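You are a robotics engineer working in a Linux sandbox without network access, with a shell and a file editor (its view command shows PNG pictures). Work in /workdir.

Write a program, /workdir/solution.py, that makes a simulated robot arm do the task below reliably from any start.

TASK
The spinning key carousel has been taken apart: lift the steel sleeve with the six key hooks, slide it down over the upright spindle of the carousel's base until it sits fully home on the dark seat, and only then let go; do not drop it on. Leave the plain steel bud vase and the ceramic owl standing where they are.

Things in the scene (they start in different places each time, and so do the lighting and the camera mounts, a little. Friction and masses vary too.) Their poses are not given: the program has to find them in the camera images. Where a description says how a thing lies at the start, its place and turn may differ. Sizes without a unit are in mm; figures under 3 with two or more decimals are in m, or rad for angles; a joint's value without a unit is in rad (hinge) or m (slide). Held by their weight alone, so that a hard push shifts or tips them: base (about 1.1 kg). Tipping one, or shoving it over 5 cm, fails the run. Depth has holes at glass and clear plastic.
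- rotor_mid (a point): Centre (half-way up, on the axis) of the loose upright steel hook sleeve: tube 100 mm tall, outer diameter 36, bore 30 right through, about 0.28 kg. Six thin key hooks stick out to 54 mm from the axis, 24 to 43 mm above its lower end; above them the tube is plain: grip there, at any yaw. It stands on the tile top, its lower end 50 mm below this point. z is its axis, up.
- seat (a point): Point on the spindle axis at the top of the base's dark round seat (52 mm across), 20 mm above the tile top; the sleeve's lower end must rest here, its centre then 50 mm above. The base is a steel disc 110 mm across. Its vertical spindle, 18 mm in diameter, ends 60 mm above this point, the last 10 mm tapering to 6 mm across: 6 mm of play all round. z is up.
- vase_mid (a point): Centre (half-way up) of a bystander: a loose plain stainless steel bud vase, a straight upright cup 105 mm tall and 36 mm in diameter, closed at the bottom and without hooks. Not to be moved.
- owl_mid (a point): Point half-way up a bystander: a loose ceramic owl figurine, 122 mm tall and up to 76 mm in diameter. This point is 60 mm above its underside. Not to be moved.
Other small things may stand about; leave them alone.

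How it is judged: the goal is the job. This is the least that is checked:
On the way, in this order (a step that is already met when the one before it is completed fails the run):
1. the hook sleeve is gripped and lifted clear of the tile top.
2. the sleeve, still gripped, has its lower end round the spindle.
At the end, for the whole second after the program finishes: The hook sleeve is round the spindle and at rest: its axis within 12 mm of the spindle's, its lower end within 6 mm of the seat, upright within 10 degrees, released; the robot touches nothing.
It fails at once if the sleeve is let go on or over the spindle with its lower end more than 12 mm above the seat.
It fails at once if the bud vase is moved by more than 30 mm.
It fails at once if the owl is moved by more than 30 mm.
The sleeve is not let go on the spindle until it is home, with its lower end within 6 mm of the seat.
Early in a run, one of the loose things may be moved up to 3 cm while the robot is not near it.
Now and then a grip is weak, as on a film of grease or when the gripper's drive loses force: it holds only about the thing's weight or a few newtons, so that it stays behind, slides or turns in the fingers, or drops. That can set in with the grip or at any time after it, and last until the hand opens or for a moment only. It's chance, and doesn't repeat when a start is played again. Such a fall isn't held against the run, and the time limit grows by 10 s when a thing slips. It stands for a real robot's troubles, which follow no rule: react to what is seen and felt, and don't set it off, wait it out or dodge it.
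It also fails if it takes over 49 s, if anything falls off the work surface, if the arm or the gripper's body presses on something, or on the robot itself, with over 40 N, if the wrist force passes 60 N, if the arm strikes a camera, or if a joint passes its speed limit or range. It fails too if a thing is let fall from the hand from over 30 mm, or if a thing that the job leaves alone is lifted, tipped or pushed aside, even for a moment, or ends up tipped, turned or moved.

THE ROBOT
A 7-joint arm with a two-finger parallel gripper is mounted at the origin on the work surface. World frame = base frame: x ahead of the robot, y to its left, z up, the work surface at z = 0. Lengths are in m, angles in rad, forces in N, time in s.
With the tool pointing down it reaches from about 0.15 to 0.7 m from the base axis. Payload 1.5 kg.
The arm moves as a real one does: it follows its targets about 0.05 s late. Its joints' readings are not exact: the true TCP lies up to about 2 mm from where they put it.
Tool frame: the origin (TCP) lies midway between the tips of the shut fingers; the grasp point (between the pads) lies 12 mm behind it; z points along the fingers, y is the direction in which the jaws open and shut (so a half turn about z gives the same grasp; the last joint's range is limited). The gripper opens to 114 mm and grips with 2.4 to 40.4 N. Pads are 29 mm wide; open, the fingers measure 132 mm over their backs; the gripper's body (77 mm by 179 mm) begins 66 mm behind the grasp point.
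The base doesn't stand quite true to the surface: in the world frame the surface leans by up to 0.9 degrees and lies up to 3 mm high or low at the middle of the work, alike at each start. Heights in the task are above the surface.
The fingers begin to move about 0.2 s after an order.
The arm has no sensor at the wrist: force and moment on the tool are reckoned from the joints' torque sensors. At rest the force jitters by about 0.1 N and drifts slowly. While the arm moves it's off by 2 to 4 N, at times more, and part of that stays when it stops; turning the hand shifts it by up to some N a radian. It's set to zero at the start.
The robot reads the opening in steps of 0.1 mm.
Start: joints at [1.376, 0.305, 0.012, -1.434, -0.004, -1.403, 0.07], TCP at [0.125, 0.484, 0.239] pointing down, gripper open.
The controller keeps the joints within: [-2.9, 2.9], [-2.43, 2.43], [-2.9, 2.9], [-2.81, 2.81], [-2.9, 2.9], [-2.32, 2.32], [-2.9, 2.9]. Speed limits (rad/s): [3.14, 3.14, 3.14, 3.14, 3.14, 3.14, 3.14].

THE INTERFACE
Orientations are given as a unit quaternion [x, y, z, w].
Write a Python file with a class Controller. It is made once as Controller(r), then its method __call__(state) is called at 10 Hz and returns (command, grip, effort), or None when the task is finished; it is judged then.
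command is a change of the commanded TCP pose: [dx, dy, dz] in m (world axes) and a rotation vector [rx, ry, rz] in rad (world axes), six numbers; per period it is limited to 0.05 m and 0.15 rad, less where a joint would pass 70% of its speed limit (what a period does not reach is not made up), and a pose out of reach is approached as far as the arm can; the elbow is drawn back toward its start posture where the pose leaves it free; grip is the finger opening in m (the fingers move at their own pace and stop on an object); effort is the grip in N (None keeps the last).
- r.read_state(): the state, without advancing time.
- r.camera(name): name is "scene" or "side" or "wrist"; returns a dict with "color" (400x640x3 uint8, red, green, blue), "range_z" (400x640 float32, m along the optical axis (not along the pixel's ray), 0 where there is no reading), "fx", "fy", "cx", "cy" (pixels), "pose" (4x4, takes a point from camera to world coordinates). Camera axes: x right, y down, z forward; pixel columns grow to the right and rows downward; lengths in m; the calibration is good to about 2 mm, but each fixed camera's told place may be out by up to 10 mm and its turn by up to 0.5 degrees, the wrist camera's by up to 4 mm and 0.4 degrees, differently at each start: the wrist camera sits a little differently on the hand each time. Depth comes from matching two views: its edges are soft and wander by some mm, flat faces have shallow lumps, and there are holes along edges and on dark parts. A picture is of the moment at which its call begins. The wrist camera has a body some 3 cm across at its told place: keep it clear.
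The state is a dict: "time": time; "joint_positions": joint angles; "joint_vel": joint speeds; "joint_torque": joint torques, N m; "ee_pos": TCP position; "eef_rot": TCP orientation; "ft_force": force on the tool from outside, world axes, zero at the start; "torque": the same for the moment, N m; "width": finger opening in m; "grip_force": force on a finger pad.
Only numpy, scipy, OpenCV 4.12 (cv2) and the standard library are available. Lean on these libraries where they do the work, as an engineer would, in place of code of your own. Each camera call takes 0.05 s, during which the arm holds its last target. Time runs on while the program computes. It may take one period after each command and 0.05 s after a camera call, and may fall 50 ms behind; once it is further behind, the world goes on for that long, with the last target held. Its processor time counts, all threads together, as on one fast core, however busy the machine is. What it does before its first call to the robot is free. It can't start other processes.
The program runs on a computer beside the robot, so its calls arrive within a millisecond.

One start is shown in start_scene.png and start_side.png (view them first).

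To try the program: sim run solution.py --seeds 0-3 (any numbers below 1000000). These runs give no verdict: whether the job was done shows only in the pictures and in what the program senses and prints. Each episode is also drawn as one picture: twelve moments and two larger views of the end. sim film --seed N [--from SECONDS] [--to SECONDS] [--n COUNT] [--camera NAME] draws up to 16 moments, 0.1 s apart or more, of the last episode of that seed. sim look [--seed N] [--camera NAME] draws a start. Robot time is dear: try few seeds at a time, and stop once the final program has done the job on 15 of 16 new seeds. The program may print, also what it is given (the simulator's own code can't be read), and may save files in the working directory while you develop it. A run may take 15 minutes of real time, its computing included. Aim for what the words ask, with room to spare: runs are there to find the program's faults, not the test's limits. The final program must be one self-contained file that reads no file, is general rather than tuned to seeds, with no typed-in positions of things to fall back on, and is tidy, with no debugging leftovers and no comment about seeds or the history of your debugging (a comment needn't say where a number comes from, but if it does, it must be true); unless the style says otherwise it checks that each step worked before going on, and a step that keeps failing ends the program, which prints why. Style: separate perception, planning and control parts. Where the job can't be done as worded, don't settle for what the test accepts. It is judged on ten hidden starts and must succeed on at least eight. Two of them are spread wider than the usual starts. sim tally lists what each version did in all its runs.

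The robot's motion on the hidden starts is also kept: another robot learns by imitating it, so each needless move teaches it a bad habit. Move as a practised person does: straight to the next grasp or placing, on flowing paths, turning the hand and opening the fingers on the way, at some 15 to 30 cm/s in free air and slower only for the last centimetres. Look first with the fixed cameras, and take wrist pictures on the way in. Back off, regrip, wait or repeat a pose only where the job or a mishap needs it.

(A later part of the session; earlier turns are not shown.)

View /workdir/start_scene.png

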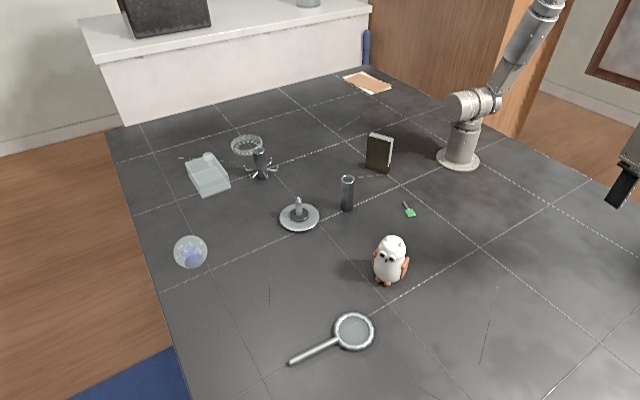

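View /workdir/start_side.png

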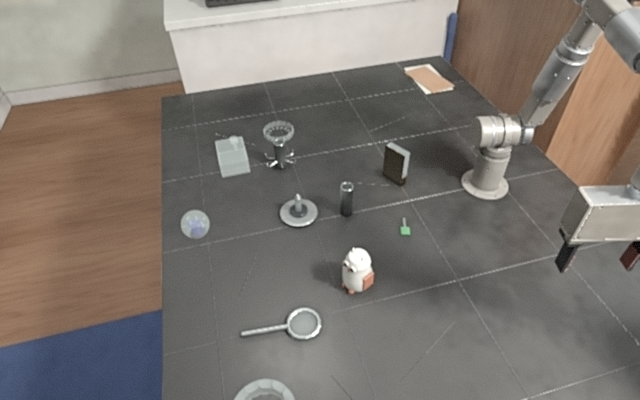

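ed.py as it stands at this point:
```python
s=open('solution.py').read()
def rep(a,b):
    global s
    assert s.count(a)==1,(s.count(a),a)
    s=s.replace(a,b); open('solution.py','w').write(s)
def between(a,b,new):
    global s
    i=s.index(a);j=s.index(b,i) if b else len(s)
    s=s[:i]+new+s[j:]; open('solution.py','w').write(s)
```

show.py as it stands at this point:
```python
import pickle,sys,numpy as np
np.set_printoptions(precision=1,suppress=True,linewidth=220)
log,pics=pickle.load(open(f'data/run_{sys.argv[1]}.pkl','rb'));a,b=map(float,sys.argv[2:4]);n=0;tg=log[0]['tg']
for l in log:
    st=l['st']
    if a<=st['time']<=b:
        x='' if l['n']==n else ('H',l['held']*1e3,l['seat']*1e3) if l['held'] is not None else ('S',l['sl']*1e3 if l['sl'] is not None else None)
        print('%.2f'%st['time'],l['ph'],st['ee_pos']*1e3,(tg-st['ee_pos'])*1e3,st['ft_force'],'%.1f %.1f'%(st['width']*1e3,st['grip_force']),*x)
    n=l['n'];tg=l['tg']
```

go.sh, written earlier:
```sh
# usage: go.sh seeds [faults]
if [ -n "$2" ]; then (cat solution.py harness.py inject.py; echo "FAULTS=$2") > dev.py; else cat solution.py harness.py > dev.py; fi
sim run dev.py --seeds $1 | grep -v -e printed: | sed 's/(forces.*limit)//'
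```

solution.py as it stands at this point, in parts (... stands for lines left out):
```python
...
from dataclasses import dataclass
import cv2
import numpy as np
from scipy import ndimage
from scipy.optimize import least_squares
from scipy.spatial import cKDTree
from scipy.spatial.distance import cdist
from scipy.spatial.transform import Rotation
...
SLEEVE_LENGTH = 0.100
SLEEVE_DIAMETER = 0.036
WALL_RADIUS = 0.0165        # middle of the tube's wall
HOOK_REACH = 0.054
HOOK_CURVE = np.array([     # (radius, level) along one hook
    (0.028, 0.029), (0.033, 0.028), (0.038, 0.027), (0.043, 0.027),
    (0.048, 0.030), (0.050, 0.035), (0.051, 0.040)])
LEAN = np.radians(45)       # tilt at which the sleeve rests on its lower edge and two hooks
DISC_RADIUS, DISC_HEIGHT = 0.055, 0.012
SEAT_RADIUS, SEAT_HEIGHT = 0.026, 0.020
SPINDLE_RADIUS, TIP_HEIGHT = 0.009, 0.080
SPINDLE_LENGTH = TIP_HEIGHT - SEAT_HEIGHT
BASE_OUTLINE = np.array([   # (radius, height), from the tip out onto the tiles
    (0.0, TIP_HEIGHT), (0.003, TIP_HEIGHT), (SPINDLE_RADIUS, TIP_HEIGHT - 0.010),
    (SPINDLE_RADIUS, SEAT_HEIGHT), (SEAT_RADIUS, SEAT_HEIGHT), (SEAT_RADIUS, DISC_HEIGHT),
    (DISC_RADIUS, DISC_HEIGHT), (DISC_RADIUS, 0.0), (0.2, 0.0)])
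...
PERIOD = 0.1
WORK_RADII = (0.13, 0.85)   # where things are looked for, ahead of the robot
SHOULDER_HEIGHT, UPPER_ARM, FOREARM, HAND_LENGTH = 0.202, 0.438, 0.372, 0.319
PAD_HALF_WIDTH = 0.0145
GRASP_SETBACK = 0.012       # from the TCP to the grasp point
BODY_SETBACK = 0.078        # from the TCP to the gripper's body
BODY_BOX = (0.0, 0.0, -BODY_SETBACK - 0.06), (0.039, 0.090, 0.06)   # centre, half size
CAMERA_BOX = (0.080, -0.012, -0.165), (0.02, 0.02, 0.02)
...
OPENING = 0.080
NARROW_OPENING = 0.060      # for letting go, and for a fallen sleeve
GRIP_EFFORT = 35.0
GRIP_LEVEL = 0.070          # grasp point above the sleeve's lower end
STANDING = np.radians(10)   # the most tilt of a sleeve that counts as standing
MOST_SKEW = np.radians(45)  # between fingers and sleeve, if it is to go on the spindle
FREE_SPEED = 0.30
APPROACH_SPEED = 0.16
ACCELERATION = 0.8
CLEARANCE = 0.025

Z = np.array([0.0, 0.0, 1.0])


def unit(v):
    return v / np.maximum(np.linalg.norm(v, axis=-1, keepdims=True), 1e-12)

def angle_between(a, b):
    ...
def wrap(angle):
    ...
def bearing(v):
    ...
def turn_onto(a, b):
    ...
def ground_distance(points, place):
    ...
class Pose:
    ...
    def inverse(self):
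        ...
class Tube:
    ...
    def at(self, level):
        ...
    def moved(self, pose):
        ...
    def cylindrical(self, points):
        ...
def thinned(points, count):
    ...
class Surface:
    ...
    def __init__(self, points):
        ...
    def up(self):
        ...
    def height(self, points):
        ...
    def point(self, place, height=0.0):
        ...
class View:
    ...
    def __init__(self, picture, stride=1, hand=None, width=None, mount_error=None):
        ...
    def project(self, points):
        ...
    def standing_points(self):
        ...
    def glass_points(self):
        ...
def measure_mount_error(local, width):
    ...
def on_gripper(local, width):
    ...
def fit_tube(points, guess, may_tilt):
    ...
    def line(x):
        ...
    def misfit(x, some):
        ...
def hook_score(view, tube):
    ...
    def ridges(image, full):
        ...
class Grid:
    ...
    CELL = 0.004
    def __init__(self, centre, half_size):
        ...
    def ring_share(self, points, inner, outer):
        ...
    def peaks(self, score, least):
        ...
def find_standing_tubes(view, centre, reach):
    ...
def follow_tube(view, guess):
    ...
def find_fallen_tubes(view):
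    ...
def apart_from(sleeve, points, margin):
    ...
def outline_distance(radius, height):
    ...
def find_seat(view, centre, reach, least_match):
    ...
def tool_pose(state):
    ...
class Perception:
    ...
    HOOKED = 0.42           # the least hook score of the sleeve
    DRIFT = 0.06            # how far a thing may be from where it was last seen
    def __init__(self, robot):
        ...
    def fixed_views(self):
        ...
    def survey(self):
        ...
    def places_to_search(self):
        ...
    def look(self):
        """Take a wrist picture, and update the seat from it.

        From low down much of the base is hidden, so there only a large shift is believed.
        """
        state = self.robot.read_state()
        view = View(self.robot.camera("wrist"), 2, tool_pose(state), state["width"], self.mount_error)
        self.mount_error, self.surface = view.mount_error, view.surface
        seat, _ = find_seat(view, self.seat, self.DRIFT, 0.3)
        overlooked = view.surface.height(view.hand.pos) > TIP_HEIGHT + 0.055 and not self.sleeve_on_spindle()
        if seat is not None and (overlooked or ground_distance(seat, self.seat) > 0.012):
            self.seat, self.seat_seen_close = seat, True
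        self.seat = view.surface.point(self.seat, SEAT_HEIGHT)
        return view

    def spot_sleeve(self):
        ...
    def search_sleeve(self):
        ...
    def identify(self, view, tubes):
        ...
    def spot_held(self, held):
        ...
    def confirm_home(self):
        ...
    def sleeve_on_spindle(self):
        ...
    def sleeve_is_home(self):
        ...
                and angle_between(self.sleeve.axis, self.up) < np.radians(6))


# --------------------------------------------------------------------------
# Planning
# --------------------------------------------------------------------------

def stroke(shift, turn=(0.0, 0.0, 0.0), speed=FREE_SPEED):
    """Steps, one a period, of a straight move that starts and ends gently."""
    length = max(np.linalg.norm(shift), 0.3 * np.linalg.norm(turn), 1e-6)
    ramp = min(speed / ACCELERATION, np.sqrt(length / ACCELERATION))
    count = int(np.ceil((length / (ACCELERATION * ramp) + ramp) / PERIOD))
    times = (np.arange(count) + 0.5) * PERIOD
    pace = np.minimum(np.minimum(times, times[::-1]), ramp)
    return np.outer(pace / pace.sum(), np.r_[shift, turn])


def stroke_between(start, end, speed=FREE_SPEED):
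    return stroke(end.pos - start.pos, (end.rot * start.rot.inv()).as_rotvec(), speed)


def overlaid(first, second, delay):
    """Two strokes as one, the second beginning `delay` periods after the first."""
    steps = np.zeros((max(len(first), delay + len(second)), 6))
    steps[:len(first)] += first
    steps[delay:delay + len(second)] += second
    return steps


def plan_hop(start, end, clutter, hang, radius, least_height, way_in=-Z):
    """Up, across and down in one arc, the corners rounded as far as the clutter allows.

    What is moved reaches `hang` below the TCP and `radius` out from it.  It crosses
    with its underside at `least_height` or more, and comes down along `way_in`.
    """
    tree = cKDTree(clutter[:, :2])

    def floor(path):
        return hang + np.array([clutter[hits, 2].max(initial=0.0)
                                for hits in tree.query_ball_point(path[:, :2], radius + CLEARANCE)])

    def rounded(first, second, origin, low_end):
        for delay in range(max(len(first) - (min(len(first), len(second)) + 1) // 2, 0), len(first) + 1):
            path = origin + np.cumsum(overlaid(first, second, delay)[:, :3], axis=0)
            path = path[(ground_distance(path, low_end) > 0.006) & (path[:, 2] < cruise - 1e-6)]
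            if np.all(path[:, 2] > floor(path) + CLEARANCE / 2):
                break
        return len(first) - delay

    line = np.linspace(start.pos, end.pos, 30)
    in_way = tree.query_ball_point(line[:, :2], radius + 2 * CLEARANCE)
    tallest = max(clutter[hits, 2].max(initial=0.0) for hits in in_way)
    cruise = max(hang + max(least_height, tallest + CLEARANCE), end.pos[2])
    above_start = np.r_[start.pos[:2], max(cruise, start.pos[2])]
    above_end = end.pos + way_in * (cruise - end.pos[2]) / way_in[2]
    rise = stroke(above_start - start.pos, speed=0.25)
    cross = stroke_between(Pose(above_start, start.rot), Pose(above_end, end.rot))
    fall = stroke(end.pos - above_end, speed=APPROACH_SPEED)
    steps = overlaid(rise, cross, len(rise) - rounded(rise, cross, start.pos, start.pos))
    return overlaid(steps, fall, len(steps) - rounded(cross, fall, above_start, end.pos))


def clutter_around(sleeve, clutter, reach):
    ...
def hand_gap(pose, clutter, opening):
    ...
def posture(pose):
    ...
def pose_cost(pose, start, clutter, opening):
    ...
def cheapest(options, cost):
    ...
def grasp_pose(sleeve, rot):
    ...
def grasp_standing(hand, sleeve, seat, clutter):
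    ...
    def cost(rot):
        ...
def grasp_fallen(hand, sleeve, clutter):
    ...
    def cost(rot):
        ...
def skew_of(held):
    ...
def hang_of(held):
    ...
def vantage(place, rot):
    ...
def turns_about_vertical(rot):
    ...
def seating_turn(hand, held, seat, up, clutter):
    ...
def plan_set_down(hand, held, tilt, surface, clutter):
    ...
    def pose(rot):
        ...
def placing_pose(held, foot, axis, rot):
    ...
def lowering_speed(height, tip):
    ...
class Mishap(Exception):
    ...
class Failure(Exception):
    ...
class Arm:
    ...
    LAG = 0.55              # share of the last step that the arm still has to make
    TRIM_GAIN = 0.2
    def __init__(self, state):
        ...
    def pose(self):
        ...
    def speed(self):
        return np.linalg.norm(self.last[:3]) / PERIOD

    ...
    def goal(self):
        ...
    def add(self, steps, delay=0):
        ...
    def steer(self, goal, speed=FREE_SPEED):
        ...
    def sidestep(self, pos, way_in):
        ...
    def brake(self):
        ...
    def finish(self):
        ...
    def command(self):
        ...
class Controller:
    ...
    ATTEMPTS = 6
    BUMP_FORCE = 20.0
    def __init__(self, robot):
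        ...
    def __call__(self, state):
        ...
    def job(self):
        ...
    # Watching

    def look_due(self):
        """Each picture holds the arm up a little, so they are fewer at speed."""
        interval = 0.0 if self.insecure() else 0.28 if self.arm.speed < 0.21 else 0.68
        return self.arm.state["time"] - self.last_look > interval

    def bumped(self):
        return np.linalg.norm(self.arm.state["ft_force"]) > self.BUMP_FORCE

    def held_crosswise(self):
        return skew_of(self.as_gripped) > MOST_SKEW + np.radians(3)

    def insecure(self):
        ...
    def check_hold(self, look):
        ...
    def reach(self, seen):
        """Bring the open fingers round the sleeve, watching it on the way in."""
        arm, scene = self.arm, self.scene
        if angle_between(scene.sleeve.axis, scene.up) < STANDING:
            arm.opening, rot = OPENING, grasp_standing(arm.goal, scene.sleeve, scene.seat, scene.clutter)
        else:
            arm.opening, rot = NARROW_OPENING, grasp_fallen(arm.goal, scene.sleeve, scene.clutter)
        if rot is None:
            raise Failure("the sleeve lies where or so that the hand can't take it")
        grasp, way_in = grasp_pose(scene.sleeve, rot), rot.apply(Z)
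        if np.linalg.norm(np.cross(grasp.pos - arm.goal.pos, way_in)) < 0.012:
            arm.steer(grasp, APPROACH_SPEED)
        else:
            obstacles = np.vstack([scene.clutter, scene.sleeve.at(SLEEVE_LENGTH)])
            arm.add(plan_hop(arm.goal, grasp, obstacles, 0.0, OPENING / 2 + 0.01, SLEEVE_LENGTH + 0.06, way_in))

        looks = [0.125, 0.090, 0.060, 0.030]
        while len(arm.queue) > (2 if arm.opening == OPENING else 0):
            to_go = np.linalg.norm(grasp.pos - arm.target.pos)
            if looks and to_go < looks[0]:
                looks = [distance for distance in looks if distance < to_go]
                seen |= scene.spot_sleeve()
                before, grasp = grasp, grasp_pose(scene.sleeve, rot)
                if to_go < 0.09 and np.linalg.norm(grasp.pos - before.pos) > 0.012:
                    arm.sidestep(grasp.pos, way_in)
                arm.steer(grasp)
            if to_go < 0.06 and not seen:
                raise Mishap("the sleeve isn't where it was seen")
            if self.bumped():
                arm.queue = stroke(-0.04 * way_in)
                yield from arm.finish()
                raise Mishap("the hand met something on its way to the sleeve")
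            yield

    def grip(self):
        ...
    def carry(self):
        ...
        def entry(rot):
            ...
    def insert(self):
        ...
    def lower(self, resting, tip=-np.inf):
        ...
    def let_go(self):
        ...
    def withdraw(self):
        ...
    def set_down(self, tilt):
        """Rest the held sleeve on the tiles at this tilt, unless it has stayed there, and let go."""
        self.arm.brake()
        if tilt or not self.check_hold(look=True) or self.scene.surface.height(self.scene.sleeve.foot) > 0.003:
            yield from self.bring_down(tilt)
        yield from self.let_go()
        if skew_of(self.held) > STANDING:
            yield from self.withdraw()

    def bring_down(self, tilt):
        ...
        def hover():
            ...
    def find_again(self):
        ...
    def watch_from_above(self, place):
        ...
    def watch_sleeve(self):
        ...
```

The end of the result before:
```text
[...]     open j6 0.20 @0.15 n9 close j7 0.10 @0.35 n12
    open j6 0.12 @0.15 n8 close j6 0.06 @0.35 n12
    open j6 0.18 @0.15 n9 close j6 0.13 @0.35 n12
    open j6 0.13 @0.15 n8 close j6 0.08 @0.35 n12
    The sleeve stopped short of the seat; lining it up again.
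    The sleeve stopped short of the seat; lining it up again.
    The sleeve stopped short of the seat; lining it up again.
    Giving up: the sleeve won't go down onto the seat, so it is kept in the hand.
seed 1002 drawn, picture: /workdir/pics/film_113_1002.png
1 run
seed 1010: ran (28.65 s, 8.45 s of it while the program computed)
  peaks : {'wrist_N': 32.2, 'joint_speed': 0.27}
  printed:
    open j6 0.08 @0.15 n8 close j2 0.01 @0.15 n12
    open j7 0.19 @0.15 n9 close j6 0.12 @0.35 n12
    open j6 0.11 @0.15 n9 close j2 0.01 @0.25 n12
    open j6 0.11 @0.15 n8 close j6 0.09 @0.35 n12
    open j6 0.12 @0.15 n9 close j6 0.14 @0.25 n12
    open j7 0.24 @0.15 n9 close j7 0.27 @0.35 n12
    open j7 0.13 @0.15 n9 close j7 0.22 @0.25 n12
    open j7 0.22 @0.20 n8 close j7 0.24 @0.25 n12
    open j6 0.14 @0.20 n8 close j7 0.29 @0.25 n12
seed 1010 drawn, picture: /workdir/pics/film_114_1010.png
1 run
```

```bash
cd /workdir; cat solution.py probe3.py harness.py > dev.py; sim run dev.py --seeds 1002 | tail -7; python3 - <<'E'
from solution import *
import pickle
np.set_printoptions(precision=1,suppress=True,linewidth=220)
log,pics=pickle.load(open('data/run_887905.pkl','rb'));n=0
for l in log:
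    if l['n']!=n and l['st']['time']>6: print('%.1f'%l['st']['time'],l['ph'],l['held']*1e3,l['sl']*1e3,l['seat']*1e3,l['st']['ft_force'])
    n=l['n']
E
rm data/run_*; bash go.sh 1002-1011 | grep -v -e drawn -e "is home"
```

```text
    The sleeve stopped short of the seat; lining it up again.
    The sleeve stopped short of the seat; lining it up again.
    The sleeve stopped short of the seat; lining it up again.
    Giving up: the sleeve won't go down onto the seat, so it is kept in the hand.
    log 887905 off 7.0 h 17.6 tilt 0.9 pics 35 hang [30. 57.]
seed 1002 drawn, picture: /workdir/pics/film_115_1002.png
1 run
6.3 insert/lower [   -0.1    -0.4    57.2     3.1     4.5 -1000. ] [ 467.6 -235.    73.2    8.    10.   999.9] [ 466.7 -235.6   28.6] [-0.7 -0.2 -1.9]
6.7 insert/lower [    0.7    -0.3    57.2    -7.5     3.5 -1000. ] [ 467.9 -235.6   41.4   -1.6    7.4 1000. ] [ 466.7 -235.6   28.5] [-1.6  0.2 -2. ]
7.2  [    0.8     0.     57.1    -9.     -2.  -1000. ] [ 466.9 -236.    28.5   -4.    12.   999.9] [ 466.7 -235.6   28.5] [-1.1 -0.2  1.3]
9.0 insert/lower [    0.7     0.1    56.1    -8.6    -2.  -1000. ] [ 464.3 -234.3   31.9   -0.8    8.8 1000. ] [ 466.7 -235.6   28.5] [-1.9 -0.3 -3.8]
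9.7  [    0.6     0.1    55.9    -6.7    -1.4 -1000. ] [ 467.9 -236.2   28.4   -7.1   13.4  999.9] [ 466.7 -235.6   28.6] [-4.1  0.   8.5]
11.5 insert/lower [   1.2   -1.4   50.1   -4.4   17.3 -999.8] [ 463.6 -232.5   33.3   11.1   -7.2  999.9] [ 466.7 -235.6   28.5] [-1.3 -0.1 -4.7]
12.1  [    1.2    -0.2    50.1    -4.      0.4 -1000. ] [ 469.5 -237.7   28.4   -6.4   13.7  999.9] [ 466.7 -235.6   28.5] [-1.6 -0.2  6.9]
13.9 insert/lower [   2.     0.7   44.4    4.6   -9.7 -999.9] [ 464.5 -234.9   33.5    9.5   19.6  999.8] [ 466.7 -235.6   28.5] [-0.9 -1.  -1.9]
14.6  [   2.6    1.    44.4   -2.9  -13.2 -999.9] [ 468.3 -236.1   28.5  -10.1   25.   999.6] [ 466.7 -235.6   28.5] [-1.8  0.3  6.2]
16.4 insert/lower [    2.4    -0.1    38.5     3.7    -0.3 -1000. ] [ 463.5 -233.3   34.    10.4   12.7  999.9] [ 466.7 -235.6   28.5] [ 0.1 -1.1 -3.7]
16.9  [    2.6     0.4    38.5     1.5    -4.7 -1000. ] [ 468.8 -236.    28.4   -2.7   19.   999.8] [ 466.7 -235.6   28.5] [-1.6 -0.3  2.1]
18.7 insert/lower [    3.7     0.3    35.5     4.9    -5.8 -1000. ] [ 465.  -233.7   33.4    6.7   18.4  999.8] [ 466.7 -235.6   28.5] [-0.5 -2.2 -4. ]
19.4  [    4.3    -0.4    35.5    -2.7     5.1 -1000. ] [ 467.9 -234.6   28.3   -1.4    8.7 1000. ] [ 466.7 -235.6   28.4] [-2.2  2.1 10.1]
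21.2 insert/lower [   4.9   -1.3   30.3    2.1   16.3 -999.9] [ 463.6 -232.    32.7   17.4   -0.9  999.8] [ 466.7 -235.6   28.4] [-0.5 -0.6 -4. ]
21.8  [    5.4     0.2    30.4    -3.9    -2.  -1000. ] [ 470.6 -237.9   27.5  -10.9   14.8  999.8] [ 466.7 -235.6   28.5] [ 0.6 -0.8  5.4]
23.6 insert/lower [    6.7     0.3    30.8     2.5    -5.7 -1000. ] [ 465.5 -231.1   24.3    5.4    9.9  999.9] [ 466.7 -235.6   28.5] [-1.5 -0.6 -3.2]
24.1  [    7.1     0.4    30.8    -2.7    -6.2 -1000. ] [ 467.1 -234.9   24.5  -10.2   14.1  999.8] [ 466.7 -235.6   28.4] [-1.6  1.2 -2.5]
25.9 insert/lower [   5.2    0.8   31.1   -4.4  -10.8 -999.9] [ 465.2 -233.    23.7   -7.8   14.   999.9] [ 466.7 -235.6   28.4] [-0.5  0.1  6.6]
26.3 insert/finish [    4.9     0.3    31.2    -1.     -2.5 -1000. ] [ 464.3 -232.8   23.5    0.9    9.4 1000. ] [ 466.7 -235.6   28.5] [ 1.4  3.  13.3]
26.6 insert/lower [    5.4     0.2    31.2    -8.3    -3.8 -1000. ] [ 460.8 -231.6   25.5    5.4    0.3 1000. ] [ 466.7 -235.6   28.4] [ 1.  -0.5 -3. ]
27.3 insert/finish [    5.2     0.2    31.2    -6.1    -3.6 -1000. ] [ 463.1 -238.2   23.6   -1.8   10.7  999.9] [ 466.7 -235.6   28.4] [-1.5 -0.6  5.5]
27.6 insert/lower [    5.2    -0.2    31.     -5.6     1.2 -1000. ] [ 460.3 -232.3   25.8   11.8    0.1  999.9] [ 466.7 -235.6   28.4] [-0.6 -0.2 -4. ]
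28.3 insert/finish [    5.      0.2    31.     -1.9    -3.6 -1000. ] [ 466.1 -234.8   23.8   -3.3   11.3  999.9] [ 466.7 -235.6   28.5] [-2.3  1.5  8.3]
28.6  [    5.1    -0.5    30.9    -4.4     4.  -1000. ] [ 460.5 -232.3   26.1   14.2   -1.4  999.9] [ 466.7 -235.6   28.4] [-1.2 -0.5 -3. ]
seed 1002: ran (9.53 s, 0.08 s of it while the program computed)
  peaks : {'wrist_N': 10.23, 'joint_speed': 0.47}
    log 887905 off 0.6 h 19.6 tilt 1.1 pics 15 hang [57. 57.]
seed 1003: ran (9.5 s, 0.1 s of it while the program computed)
  peaks : {'wrist_N': 6.74, 'joint_speed': 0.38}
    log 880091 off 2.8 h 19.5 tilt 1.4 pics 14 hang [56. 56.]
seed 1004: ran (9.52 s, 0.12 s of it while the program computed)
  peaks : {'wrist_N': 9.69, 'joint_speed': 0.35}
    log 909475 off 1.2 h 20.4 tilt 1.2 pics 14 hang [55. 56.]
seed 1005: ran (9.98 s, 0.13 s of it while the program computed)
  peaks : {'wrist_N': 6.54, 'joint_speed': 0.31}
    log 897389 off 1.5 h 20.2 tilt 1.5 pics 15 hang [56. 58.]
seed 1006: ran (9.31 s, 0.11 s of it while the program computed)
  peaks : {'wrist_N': 11.28, 'joint_speed': 0.39}
    log 891709 off 1.6 h 20.4 tilt 1.8 pics 14 hang [55. 56.]
seed 1007: ran (9.57 s, 0.12 s of it while the program computed)
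  peaks : {'wrist_N': 8.92, 'joint_speed': 0.36}
    log 905990 off 0.8 h 20.1 tilt 1.3 pics 13 hang [55. 56.]
seed 1008: ran (11.51 s, 0.11 s of it while the program computed)
  peaks : {'wrist_N': 8.9, 'joint_speed': 0.44}
    log 891660 off 1.5 h 20.0 tilt 1.3 pics 14 hang [56. 59.]
seed 1009: ran (10.67 s, 0.12 s of it while the program computed)
  peaks : {'wrist_N': 7.37, 'joint_speed': 0.31}
    log 898812 off 1.2 h 19.3 tilt 1.2 pics 15 hang [55. 56.]
seed 1010: ran (9.36 s, 0.11 s of it while the program computed)
  peaks : {'wrist_N': 8.2, 'joint_speed': 0.28}
    log 883333 off 1.7 h 20.3 tilt 1.4 pics 13 hang [55. 56.]
seed 1011: ran (10.67 s, 0.12 s of it while the program computed)
  peaks : {'wrist_N': 7.38, 'joint_speed': 0.42}
    log 910150 off 1.6 h 19.7 tilt 2.0 pics 15 hang [55. 55.]
10 run
```

```bash
cd /workdir; cp solution.py v2.py; python3 - <<'E'
from ed import *
between('def stroke(','def overlaid','''def travel(step):
    """The length of a shift and turn, by whichever takes longer."""
    return max(np.linalg.norm(step[:3]), TURN_RADIUS * np.linalg.norm(step[3:]))


def stroke(shift, turn=(0.0, 0.0, 0.0), speed=FREE_SPEED, easing=1.0):
    """Steps, one a period, of a straight move; it takes `easing` times as long to stop as to start."""
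    whole = np.r_[shift, turn]
    length, ramps = max(travel(whole), 1e-6), (1 + easing) / 2
    ramp = min(speed / ACCELERATION, np.sqrt(length / (ACCELERATION * ramps)))
    count = int(np.ceil((length / (ACCELERATION * ramp) + ramp * ramps) / PERIOD))
    times = (np.arange(count) + 0.5) * PERIOD
    pace = np.minimum(np.minimum(times, times[::-1] / easing), ramp)
    return np.outer(pace / pace.sum(), whole)


def stroke_between(start, end, speed=FREE_SPEED, easing=1.0):
    return stroke(end.pos - start.pos, (end.rot * start.rot.inv()).as_rotvec(), speed, easing)


''')
rep("start.pos, speed=0.25)","start.pos, speed=APPROACH_SPEED)")
rep("Pose(above_end, end.rot))","Pose(above_end, end.rot), easing=2.0)")
rep("APPROACH_SPEED = 0.16\n","""APPROACH_SPEED = 0.16
PICTURE_SPEED = 0.20        # a picture holds the arm for a moment, which jolts it when faster
TURN_RADIUS = 0.4           # path length that a radian of turn counts for
""")
rep("return np.linalg.norm(self.last[:3]) / PERIOD","return travel(self.last) / PERIOD")
between('''        """Each picture holds the arm up''','    def bumped','''        interval = 0.0 if self.insecure() else 0.28
        return self.arm.speed < PICTURE_SPEED and self.arm.state["time"] - self.last_look > interval

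''')
rep("if looks and to_go < looks[0]:","if looks and to_go < looks[0] and arm.speed < PICTURE_SPEED:")
rep("if to_go < 0.06 and not seen:","if len(looks) < 2 and not seen:")
rep('''        if tilt or not self.check_hold(look=True) or self.scene.surface.height(self.scene.sleeve.foot) > 0.003:
''','''        if tilt or self.scene.surface.height(self.held.moved(self.arm.pose).foot) > 0.003:
''')
rep("ground_distance(seat, self.seat) > 0.012","ground_distance(seat, self.seat) > 0.020")
rep("TIP_HEIGHT + 0.055 and","TIP_HEIGHT + 0.05 and")
E
cat > t13.py <<'E'
import pickle,glob,numpy as np
np.set_printoptions(precision=0,suppress=True,linewidth=220)
for f in sorted(glob.glob('data/run_*')):
    log,pics=pickle.load(open(f,'rb'));g=[l for l in log if l['ph']=='carry'][0]['st'];e=log[-1]['seat']
    print(f[9:15],*['%d/%d'%(1e3*np.linalg.norm((st['ee_pos']-(g['ee_pos'] if st['time']<g['time'] else e))[:2]),1e3*st['ee_pos'][2]) for n,st,c in pics[2:]])
E
rm data/run_*; bash go.sh 0-1|grep -v drawn; bash go.sh 4-5|grep -v drawn; bash go.sh 1002|grep -v drawn; python3 t13.py; python3 show.py 879340 1.8 8 | cut -c1-100
```

```text
seed 0: ran (9.57 s, 0.12 s of it while the program computed)
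  peaks : {'wrist_N': 7.08, 'joint_speed': 0.26}
    The sleeve is home.
    log 879340 off 2.7 h 20.0 tilt 1.0 pics 15 hang [56. 57.]
seed 1: ran (10.38 s, 0.08 s of it while the program computed)
  peaks : {'wrist_N': 6.11, 'joint_speed': 0.24}
    The sleeve is home.
    log 883616 off 1.2 h 20.0 tilt 1.2 pics 14 hang [55. 56.]
2 run
seed 4: ran (10.13 s, 0.13 s of it while the program computed)
  peaks : {'wrist_N': 5.98, 'joint_speed': 0.26}
    The sleeve is home.
    log 894955 off 0.9 h 19.7 tilt 1.3 pics 14 hang [55. 56.]
seed 5: ran (10.69 s, 0.09 s of it while the program computed)
  peaks : {'wrist_N': 10.12, 'joint_speed': 0.23}
    The sleeve is home.
    log 887488 off 2.1 h 19.8 tilt 2.0 pics 14 hang [56. 57.]
2 run
seed 1002: ran (9.98 s, 0.08 s of it while the program computed)
  peaks : {'wrist_N': 10.49, 'joint_speed': 0.25}
    The sleeve is home.
    log 887905 off 0.5 h 19.5 tilt 1.0 pics 14 hang [57. 57.]
1 run
879340 36/165 13/144 5/128 3/97 223/80 216/125 52/164 8/162 4/146 0/129 0/105 1/74 0/140
883616 34/164 14/145 4/115 242/81 239/127 34/163 4/158 2/142 1/124 1/94 0/75 2/141
887488 45/165 31/140 5/108 442/77 444/126 37/184 5/180 3/148 1/134 1/110 0/78 0/145
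887905 20/166 19/158 15/129 448/82 448/128 44/183 6/180 1/156 2/141 1/116 1/85 1/152
894955 33/164 13/141 4/110 111/78 114/125 54/165 15/164 1/148 3/130 2/105 1/74 1/140
1.82 reach [377.1 175.6 181.3] [ 10.1 -10.2  -3.6] [-0.1  1.1 -1.1] 80.0 0.0
1.92 reach [396.3 153.7 177.2] [  9.7 -10.7  -3.6] [-0.   1.5 -0.8] 80.0 0.0
2.02 reach [415.4 131.5 173.3] [ 6.9 -8.  -3.3] [-1.3  1.1 -0.8] 80.0 0.0
2.12 reach [430.2 113.4 170. ] [ 5.9 -6.4 -3.1] [-2.   0.9 -0.9] 80.0 0.0
2.22 reach [443.1  97.1 165.8] [ 4.2 -3.6 -5. ] [-2.2 -0.6 -1.5] 80.0 0.0 S [465.1  68.5   0.8  14.2
2.37 reach [451.4  89.1 156.7] [ 4.5 -5.9 -8. ] [-1.5  1.4 -1.3] 80.0 0.0
2.47 reach [462.7  82.2 144.2] [ -0.9  -6.3 -10.6] [-0.3  1.3  0.2] 80.0 0.0 S [465.7  68.3   1.   1
2.62 reach [466.9  75.5 128.6] [ -0.9  -4.4 -10.4] [-0.7  3.2  0.4] 80.0 0.0 S [466.2  68.3   1.1  1
2.77 reach [469.4  70.9 112.6] [-1.8 -1.3 -9.3] [-0.8  0.2 -0.2] 80.0 0.0
2.87 reach [470.4  70.8  97.1] [-3.  -1.4 -8.6] [-0.7 -0.5 -0.3] 80.0 0.0 S [466.4  68.5   1.2  14.1
3.02 grip [469.8  71.1  82.4] [-2.4 -1.7 -8.5] [-0.2  0.2 -0.4] 80.0 0.0
3.12 grip [469.4  70.9  69.1] [-2.  -1.5 -6.2] [-0.7  0.5 -0.7] 80.0 0.0
3.22 grip [467.2  70.6  61.2] [ 0.1 -1.2 -2. ] [-0.8  0.6  0.3] 80.0 0.0
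3.32 grip [468.2  70.4  59.4] [-1.  -1.  -0.2] [-1.4  0.8  0.3] 73.0 0.0
3.42 grip [469.2  70.2  58.7] [-1.9 -0.8  0.5] [-1.7  0.3 -0.5] 62.2 0.0
3.52 grip [468.6  69.9  57.8] [-1.3 -0.5  1.4] [-1.9  1.5 -0.2] 51.0 0.0
3.62 grip [467.8  69.7  57.7] [-0.5 -0.3  1.5] [-1.3  0.1 -1.8] 39.7 0.0
3.72 carry [467.4  69.7  58. ] [-0.1 -0.3  1.2] [-0.5  0.5 -4.2] 35.4 35.0
3.82 carry [466.   69.7  59.6] [ 1.3 -0.3  3.2] [ 0.5 -0.6 -3.7] 35.4 35.0
3.92 carry [463.   68.8  66.5] [4.3 0.5 7.4] [-1.3  1.7 -5.1] 35.4 35.0
4.02 carry [463.3  68.6  80.4] [3.9 0.8 8.1] [-1.1  2.2 -4.2] 35.4 35.0 H [   -0.2     0.4    56.4  
4.17 carry [466.1  69.4  95.8] [ 0.6 -0.4  7. ] [-1.3  1.2 -5.7] 35.4 35.0
4.27 carry [464.4  69.4 110.4] [2.7 3.2 7.1] [-1.1 -0.4 -5.5] 35.4 35.0
4.37 carry [467.6  75.2 125.5] [0.5 8.  6.7] [-1.4 -1.5 -4.2] 35.4 35.0 H [  -0.1    0.7   56.4   -3
4.52 carry [467.8  90.1 139.4] [ 1.6 10.7  7.4] [-1.1 -1.  -5.1] 35.4 35.0
4.62 carry [470.7 105.9 153.2] [ 1.  19.7  4.7] [-1.3 -2.3 -3.9] 35.4 35.0
4.72 carry [475.5 138.3 163.2] [-1.3 13.8 -1.7] [ 0.   0.  -2.9] 35.4 35.0
4.82 carry [475.1 168.3 165.1] [ 1.6 10.4 -3.6] [-0.5  0.6 -3.9] 35.4 35.0
4.92 carry [476.8 192.3 164.8] [ 2.4 12.8 -3.3] [ 0.1  0.3 -3.6] 35.4 35.0
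5.02 carry [480.7 216.7 164.5] [ 0.7 11.4 -3. ] [-0.8  0.5 -3.8] 35.4 35.0
5.12 carry [483.  239.1 164.5] [ 0.1  8.5 -3.1] [-0.6 -0.4 -3.5] 35.4 35.0 H [   -0.4     0.3    56.
5.27 carry [482.6 253.3 164.2] [ 3.1 10.5 -2.7] [-3.2 -3.4 -2.7] 35.4 35.0
5.37 carry [492.4 265.9 163.5] [-4.5 10.6 -2. ] [ 1.3 -0.2 -2.2] 35.4 35.0
5.47 carry [489.3 282.5 162. ] [-0.6  2.8 -0.5] [-0.5  0.7 -3.5] 35.4 35.0 H [   -0.4    -0.2    56.
5.62 carry [488.4 288.7 160.2] [ 1.1  1.7 -2.1] [-1.3 -0.7 -2.9] 35.4 35.0
5.72 insert/lower [493.  289.9 154.5] [-3.4  2.3 -6.6] [ 1.4 -1.1 -2.3] 35.4 35.0
5.82 insert/lower [492.5 292.8 146.3] [-2.9 -0.7 -3.4] [-1.5  1.3 -3.8] 35.4 35.0 H [   -0.5    -0.5
5.97 insert/lower [491.5 293.5 140.8] [-1.6 -1.5 -2.9] [-0.9  0.1 -2. ] 35.4 35.0
6.07 insert/lower [490.7 293.  135.4] [-0.6 -0.9 -2.5] [ 0.2  1.4 -3.8] 35.4 35.0
6.17 insert/lower [488.9 291.2 129.8] [ 1.1  0.8 -1.9] [ 0.3  0.1 -3. ] 35.4 35.0 H [  -0.5    0.6  
6.32 insert/lower [490.8 293.3 125.3] [-1.4 -0.9 -2.4] [-0.5  1.4 -2. ] 35.4 35.0
6.42 insert/lower [489.4 292.3 117.5] [-0.5  0.1 -5.6] [-2.5  0.2 -2.7] 35.4 35.0
6.52 insert/lower [488.3 292.  105.6] [ 0.4  0.3 -4.7] [-0.4  0.5 -3.8] 35.4 35.0 H [   0.9    1.1  
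6.67 insert/lower [488.5 292.2  95.5] [-0.5 -0.6 -5.1] [-0.6  1.4 -1.9] 35.4 35.0
6.77 insert/lower [487.4 291.4  86.5] [ 0.4 -0.2 -2.5] [-1.4 -0.3 -4.7] 35.4 35.0
6.87 insert/lower [485.7 290.5  81.6] [ 1.9  0.6 -1.4] [-1.9  2.  -3.8] 35.4 35.0
6.97 insert/lower [487.4 292.   79. ] [ 0.1 -0.9 -1. ] [-1.6  0.  -3.4] 35.4 35.0
7.07 insert/lower [487.6 291.9  77.2] [-0.1 -0.9 -1.3] [-1.7  0.8 -3.6] 35.4 35.0
7.17 insert/lower [486.8 291.1  75.1] [ 0.7 -0.1 -1.2] [-0.3  1.1 -2.3] 35.4 35.0
7.27 let_go [486.9 291.1  74.9] [ 0.6 -0.1 -2.9] [-0.8  1.5  3.5] 35.4 35.0 H [   1.     0.7   56.3 
7.42 let_go [486.9 291.2  74.8] [ 0.6 -0.2 -1.5] [-1.7 -0.6  5.7] 35.4 35.0
7.52 let_go [486.9 291.2  74.8] [ 0.6 -0.2 -1.5] [-0.9 -0.4  5.7] 35.4 35.0
7.62 withdraw/finish [488.6 292.4  73.8] [-1.1 -1.5 -0.4] [ 1.   1.3 -1.1] 42.3 0.0
7.72 withdraw/finish [487.1 290.6  73.8] [0.4 0.4 3.5] [-0.   1.  -1.7] 53.1 0.0
7.82 withdraw/finish [484.2 288.2  78.1] [ 3.4  2.8 10.8] [-0.5 -1.7 -1.7] 59.2 0.0
7.92 withdraw/finish [484.2 288.4  94.7] [ 3.6  2.8 13.7] [-0.6  1.3 -2.3] 59.9 0.0
```

```bash
cd /workdir; cat solution.py harness.py inject2.py > dev.py; sim run dev.py --seeds 12-14 | grep -v -e printed: -e drawn | sed 's/(forces.*limit)//'
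bash go.sh 8-11 "{914700:('insert',1,.038,2),884266:('carry',10,.038,2),882344:('carry',8,.038,2),873241:('carry',9,'weak',999)}" | grep -v drawn
```

```text
seed 12: ran (11.72 s, 0.12 s of it while the program computed)
  peaks : {'wrist_N': 5.03, 'joint_speed': 0.25}
    mode grease
    Attempt 1: the hold wasn't sure, so the sleeve was set down for a new grip.
    The sleeve is home.
    log 885067 off 0.6 h 19.8 tilt 1.6 pics 20 hang [56. 79.]
seed 13: ran (11.14 s, 0.09 s of it while the program computed)
  peaks : {'wrist_N': 6.29, 'joint_speed': 0.46}
    mode vase
    Attempt 1: the sleeve isn't where it was seen.
    The sleeve is home.
    log 901515 off 1.1 h 19.9 tilt 1.4 pics 19 hang [56. 56.]
seed 14: ran (10.87 s, 0.12 s of it while the program computed)
  peaks : {'wrist_N': 14.16, 'joint_speed': 0.21}
    mode 0.015
    The sleeve stopped short of the seat; lining it up again.
    The sleeve is home.
    log 896828 off 1.3 h 20.0 tilt 1.4 pics 17 hang [55. 56.]
3 run
seed 8: ran (11.52 s, 0.12 s of it while the program computed)
  peaks : {'wrist_N': 6.53, 'joint_speed': 0.18}
    fault ('insert', 1, 0.038, 2)
    fault at 5.58
    Attempt 1: the sleeve slipped out of the fingers.
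    The sleeve is home.
    log 914700 off 8.1 h 19.8 tilt 2.4 pics 18 hang [ 57. 103.]
seed 9: ran (25.73 s, 0.28 s of it while the program computed)
  peaks : {'wrist_N': 9.35, 'joint_speed': 0.46}
    fault ('carry', 10, 0.038, 2)
    fault at 4.25
    Attempt 1: the sleeve slipped out of the fingers.
    Propping the fallen sleeve on its hooks for a new grip.
    The sleeve is home.
    log 884266 off 3.1 h 20.4 tilt 1.9 pics 29 hang [-8. 84.]
seed 10: ran (7.95 s, 0.2 s of it while the program computed)
  peaks : {'wrist_N': 3.79, 'joint_speed': 0.24}
    fault ('carry', 8, 0.038, 2)
    fault at 5.02
    Attempt 1: the sleeve slipped out of the fingers.
    Giving up: the sleeve lies where or so that the hand can't take it.
    log 882344 off 253.4 h 12.2 tilt 44.3 pics 13 hang [56. 57.]
seed 11: ran (14.47 s, 0.12 s of it while the program computed)
  peaks : {'wrist_N': 6.83, 'joint_speed': 0.25}
    fault ('carry', 9, 'weak', 999)
    fault at 5.17
    Attempt 1: the hold wasn't sure, so the sleeve was set down for a new grip.
    The sleeve is home.
    log 873241 off 2.5 h 20.0 tilt 1.2 pics 31 hang [56. 59.]
4 run
```

```bash
cd /workdir; python3 - <<'E'
import cv2,glob,os,numpy as np
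L=lambda s:cv2.imread(max(glob.glob(f'pics/film_*_{s}.png'),key=os.path.getmtime))[675:]
cv2.imwrite('a.png',np.vstack([L(10),L(8)]))
E
python3 show.py 914700 5.5 11 | grep H | cut -c1-190
```

View /workdir/a.png

```text
5.58 insert/lower [518.4 109.1 157.5] [-1.4 -0.4 -5.8] [-0.2  4.6 -3.4] 34.5 35.0 H [    0.3    -0.5    57.      6.      7.2 -1000. ] [517.2 107.1  21.5]
5.92 insert/lower [519.5 109.  139.9] [-2.  -0.3 -3.2] [-1.1  4.   0.7] 37.4 0.0 H [    1.8    -0.9    91.4    -4.5     2.5 -1000. ] [518.4 107.4  21.4]
6.08 insert/lower [518.1 108.8 132.5] [-0.9 -0.4 -5.4] [-0.8  4.7  1. ] 35.5 0.0 H [   8.5   -3.8  102.8  125.3   52.1 -990.8] [518.4 107.4  21.4]
6.92 find_again/watch_sleeve [509.1 108.2 124.5] [-0.4  0.5 -0.7] [ 0.6  4.2 -1.5] 52.8 0.0 H [   8.5   -3.8  102.8  125.3   52.1 -990.8] [518.4 107.4  21.3]
7.08 reach [509.  109.  124.4] [-0.2 -0.3 -0.6] [-0.6  5.4 -1.5] 69.9 0.0 H [   8.5   -3.8  102.8  125.3   52.1 -990.8] [518.4 107.4  21.3]
8.18 reach [524.3 108.9 113.1] [-0.8 -0.4 -6.8] [-0.6  3.8  0.3] 80.0 0.0 H [   8.5   -3.8  102.8  125.3   52.1 -990.8] [518.4 107.4  21.4]
9.12 let_go [523.7 108.1  77.9] [-3.8 -0.1 -0.9] [1.1 4.5 6.5] 34.7 35.0 H [  -0.6    1.    57.    11.5  -12.5 -999.9] [518.4 107.4  21.3]
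10.18  [518.9 107.9 145.7] [-0.   0.2  1.3] [-0.3  4.6  0.8] 60.0 0.0 H [  -0.6    1.    57.    11.5  -12.5 -999.9] [518.4 107.4  21.5]
```

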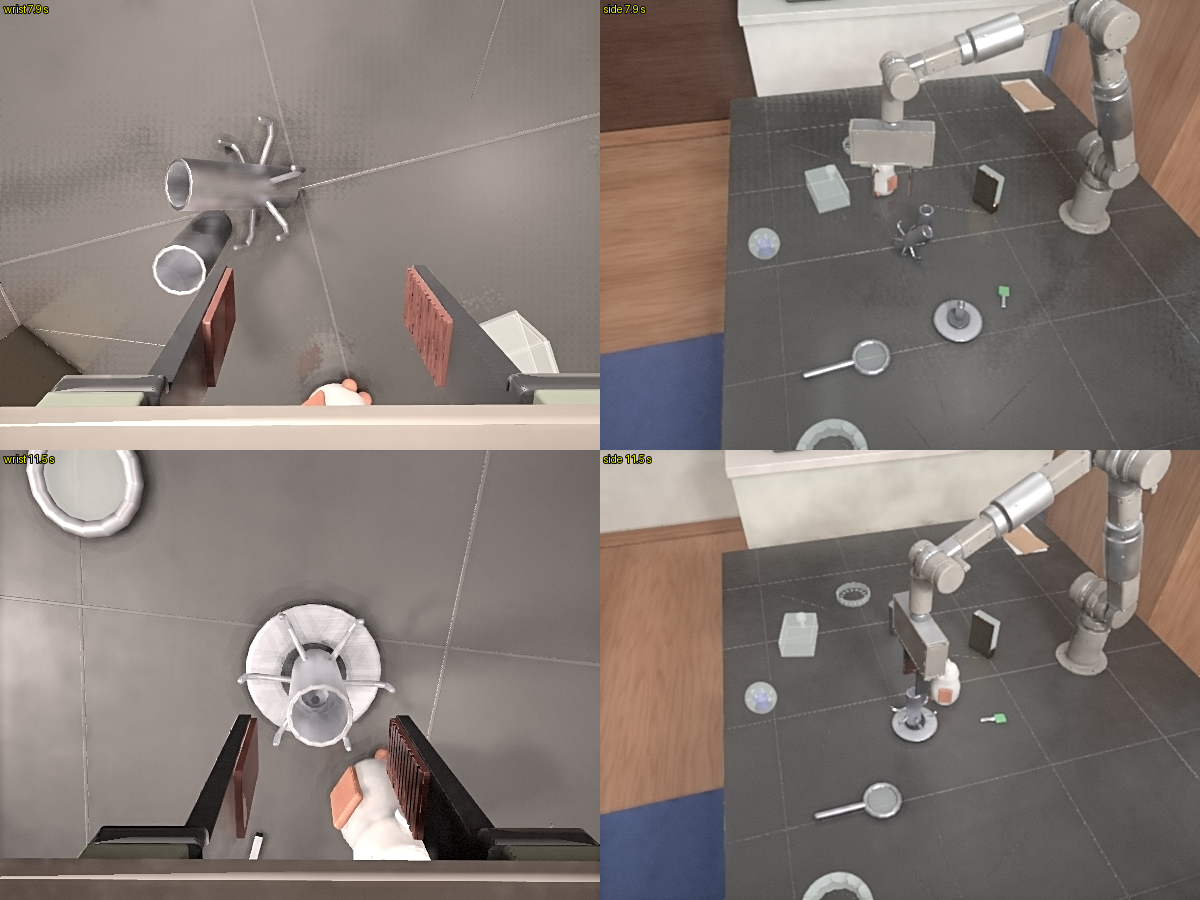

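```bash
cd /workdir; awk 'length>120' solution.py; sim run solution.py --seeds 2000-2015 | grep -v -e printed: -e drawn | sed 's/(forces.*limit)//'; python3 - <<'E'
import cv2,glob,numpy as np
t=[]
for s in range(2000,2016):
    im=cv2.imread(glob.glob(f'pics/film_*_{s}.png')[0])
    a=im[55:185,60:250];b=im[505:635,960:1150]
    t.append(np.hstack([cv2.resize(np.vstack([a,b]),(247,338)),im[700:1038,190:440]]))
cv2.imwrite('a.png',np.vstack([np.hstack(t[k:k+4]) for k in range(0,16,4)]))
E
sim tally | tail -5
```

View /workdir/a.png

```text
seed 2000: ran (9.26 s, 0.11 s of it while the program computed)
  peaks : {'wrist_N': 11.26, 'joint_speed': 0.22}
    The sleeve is home.
seed 2001: ran (9.52 s, 0.12 s of it while the program computed)
  peaks : {'wrist_N': 5.27, 'joint_speed': 0.29}
    The sleeve is home.
seed 2002: ran (10.52 s, 0.12 s of it while the program computed)
  peaks : {'wrist_N': 8.38, 'joint_speed': 0.32}
    The sleeve is home.
seed 2003: ran (9.9 s, 0.1 s of it while the program computed)
  peaks : {'wrist_N': 7.54, 'joint_speed': 0.35}
    The sleeve is home.
seed 2004: ran (11.01 s, 0.11 s of it while the program computed)
  peaks : {'wrist_N': 6.69, 'joint_speed': 0.43}
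    The sleeve is home.
seed 2005: ran (10.18 s, 0.13 s of it while the program computed)
  peaks : {'wrist_N': 6.8, 'joint_speed': 0.67}
    The sleeve is home.
seed 2006: ran (12.12 s, 0.12 s of it while the program computed)
  peaks : {'wrist_N': 5.71, 'joint_speed': 0.28}
    The sleeve is home.
seed 2007: ran (11.59 s, 0.14 s of it while the program computed)
  peaks : {'wrist_N': 4.42, 'joint_speed': 0.25}
    The sleeve is home.
seed 2008: ran (12.16 s, 0.11 s of it while the program computed)
  peaks : {'wrist_N': 6.41, 'joint_speed': 0.28}
    The sleeve is home.
seed 2009: ran (10.07 s, 0.07 s of it while the program computed)
  peaks : {'wrist_N': 5.32, 'joint_speed': 0.29}
    The sleeve is home.
seed 2010: ran (10.36 s, 0.11 s of it while the program computed)
  peaks : {'wrist_N': 11.66, 'joint_speed': 0.29}
    The sleeve is home.
seed 2011: ran (11.52 s, 0.12 s of it while the program computed)
  peaks : {'wrist_N': 9.33, 'joint_speed': 0.29}
    The sleeve is home.
seed 2012: ran (10.02 s, 0.12 s of it while the program computed)
  peaks : {'wrist_N': 9.52, 'joint_speed': 0.36}
    The sleeve is home.
seed 2013: ran (10.15 s, 0.1 s of it while the program computed)
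  peaks : {'wrist_N': 6.41, 'joint_speed': 0.32}
    The sleeve is home.
seed 2014: ran (10.62 s, 0.12 s of it while the program computed)
  peaks : {'wrist_N': 11.62, 'joint_speed': 0.28}
    The sleeve is home.
seed 2015: ran (10.27 s, 0.12 s of it while the program computed)
  peaks : {'wrist_N': 6.71, 'joint_speed': 0.22}
    The sleeve is home.
16 run
version 24, dev.py: 1 runs, on seeds 1002; peak wrist force 25 N, highest fall 0 mm, largest shift of a thing to be left alone 0 mm
version 25, dev.py: 5 runs, on seeds 0-1,4-5,1002; peak wrist force 10 N, highest fall 0 mm, largest shift of a thing to be left alone 0 mm
version 26, dev.py: 3 runs, on seeds 12-14; peak wrist force 14 N, highest fall 0 mm, largest shift of a thing to be left alone 0 mm
version 27, dev.py: 4 runs, on seeds 8-11; peak wrist force 9 N, highest fall 77 mm, largest shift of a thing to be left alone 2 mm
version 28, solution.py as it stands: 16 runs, on seeds 2000-2015; peak wrist force 12 N, highest fall 0 mm, largest shift of a thing to be left alone 0 mm
```

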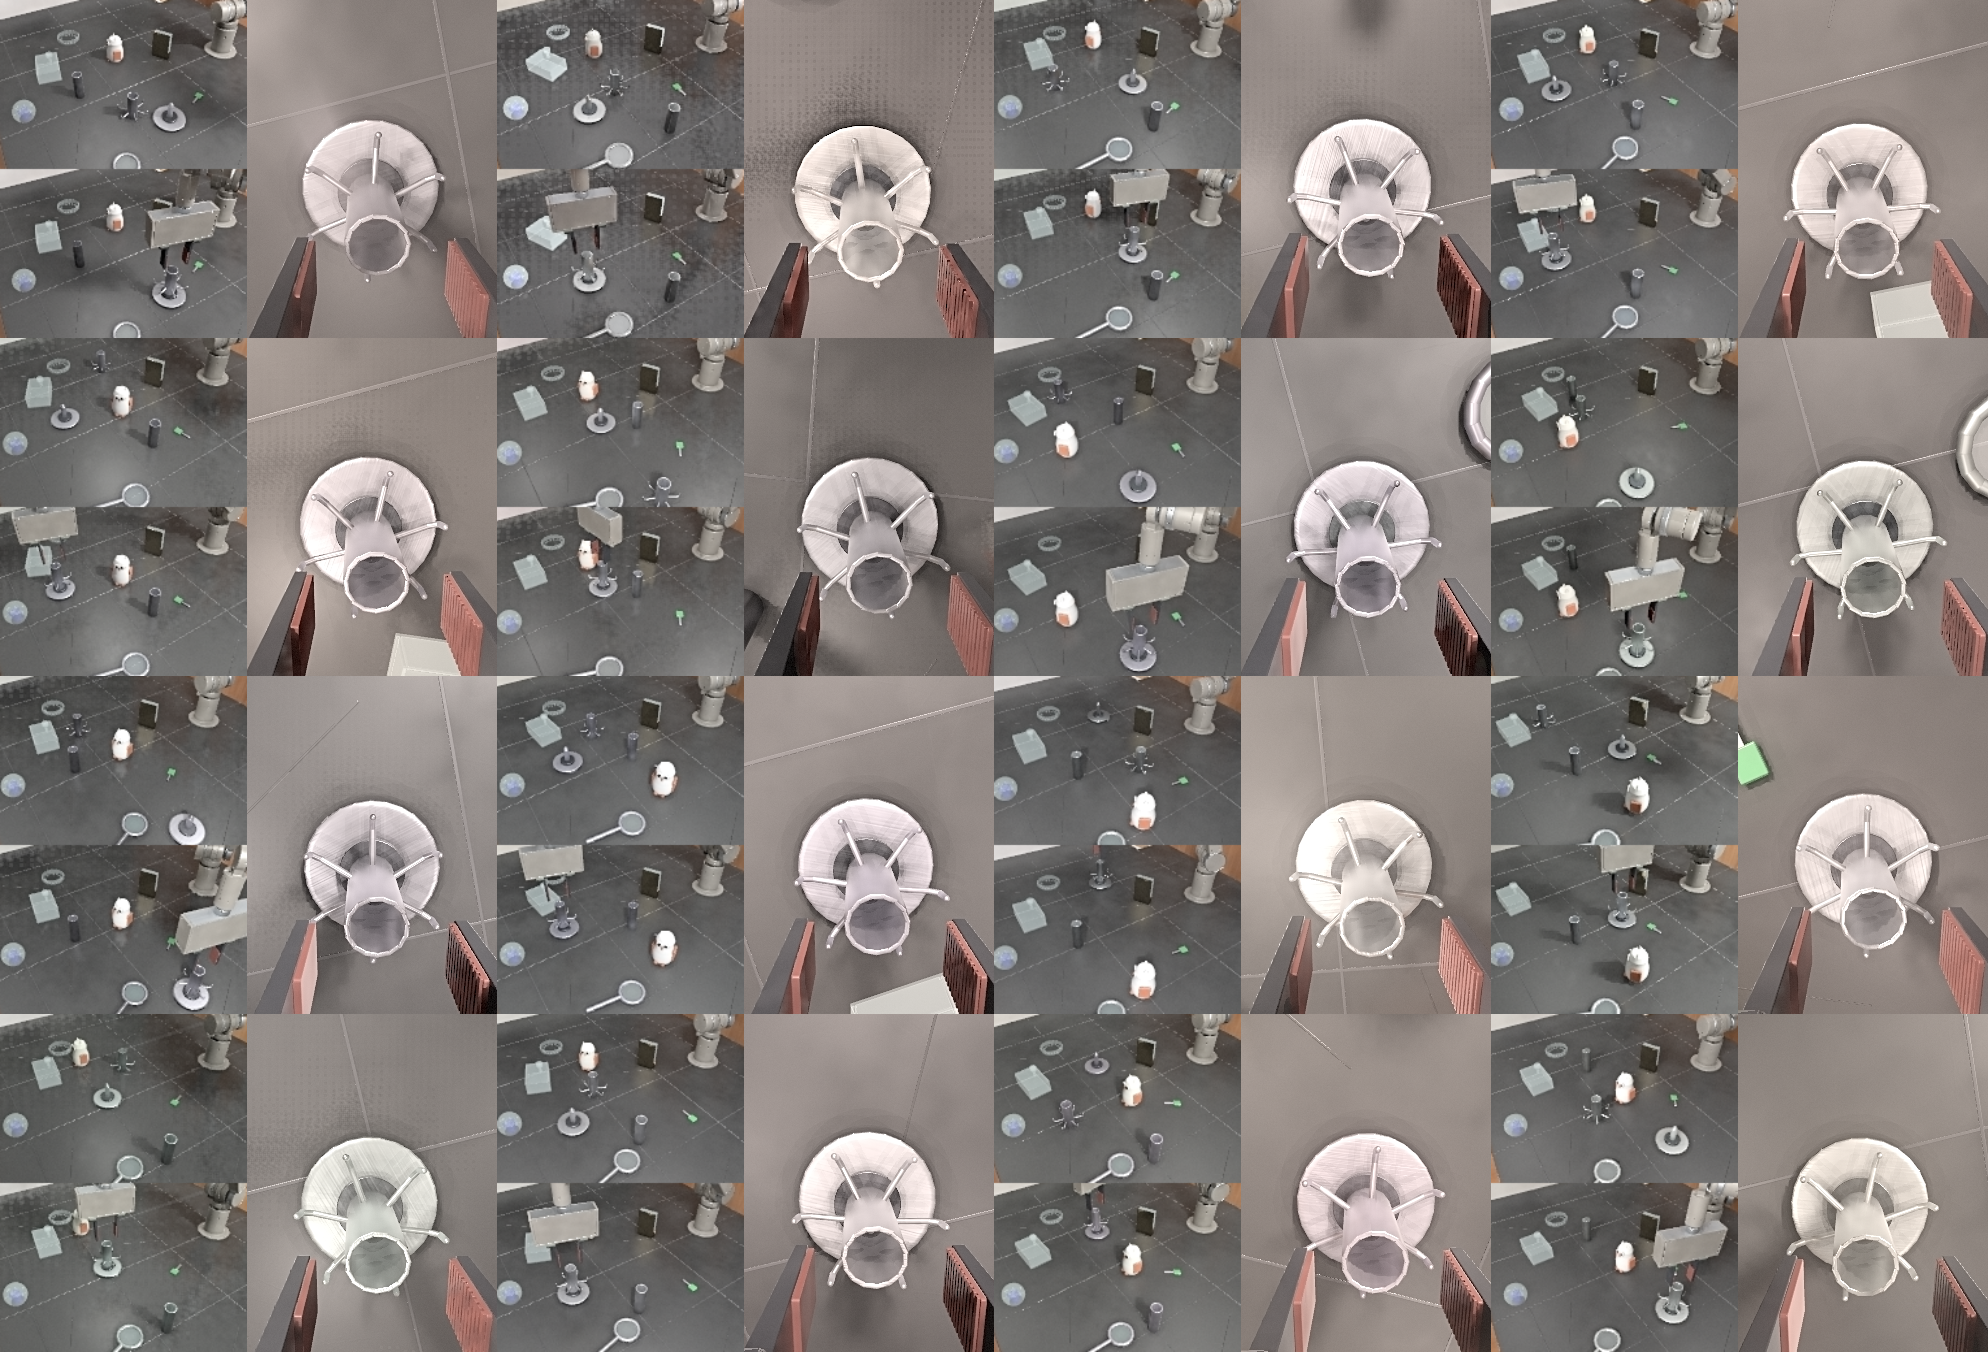

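```bash
cd /workdir; sim tally; mkdir -p dev; mv t[0-9]*.py probe*.py inject*.py harness.py dev.py dump.py ed.py show.py viz.py v1.py v2.py go.sh a.png b.png c.png data dev/; rm -rf __pycache__; ls; grep -n -i -e seed -e 'open(' -e pickle solution.py
```

```text
versions 1-16: 85 runs
version 17, dev.py: 12 runs, on seeds 1002-1011; peak wrist force 11 N, highest fall 0 mm, largest shift of a thing to be left alone 0 mm
version 18, dev.py: 5 runs, on seeds 0-4; peak wrist force 2 N, highest fall 0 mm, largest shift of a thing to be left alone 0 mm
version 19, dev.py: 5 runs, on seeds 0-4; peak wrist force 5 N, highest fall 0 mm, largest shift of a thing to be left alone 0 mm
version 20, dev.py: 5 runs, on seeds 0-4; peak wrist force 3 N, highest fall 0 mm, largest shift of a thing to be left alone 0 mm
version 21, dev.py: 5 runs, on seeds 0-4; peak wrist force 7 N, highest fall 0 mm, largest shift of a thing to be left alone 0 mm
version 22, dev.py: 5 runs, on seeds 0-4; peak wrist force 6 N, highest fall 0 mm, largest shift of a thing to be left alone 0 mm
version 23, dev.py: 2 runs, on seeds 1002,1010; peak wrist force 32 N, highest fall 0 mm, largest shift of a thing to be left alone 0 mm
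version 24, dev.py: 1 runs, on seeds 1002; peak wrist force 25 N, highest fall 0 mm, largest shift of a thing to be left alone 0 mm
version 25, dev.py: 5 runs, on seeds 0-1,4-5,1002; peak wrist force 10 N, highest fall 0 mm, largest shift of a thing to be left alone 0 mm
version 26, dev.py: 3 runs, on seeds 12-14; peak wrist force 14 N, highest fall 0 mm, largest shift of a thing to be left alone 0 mm
version 27, dev.py: 4 runs, on seeds 8-11; peak wrist force 9 N, highest fall 77 mm, largest shift of a thing to be left alone 2 mm
version 28, solution.py as it stands: 16 runs, on seeds 2000-2015; peak wrist force 12 N, highest fall 0 mm, largest shift of a thing to be left alone 0 mm
dev
pics
solution.py
start_scene.png
start_side.png
```

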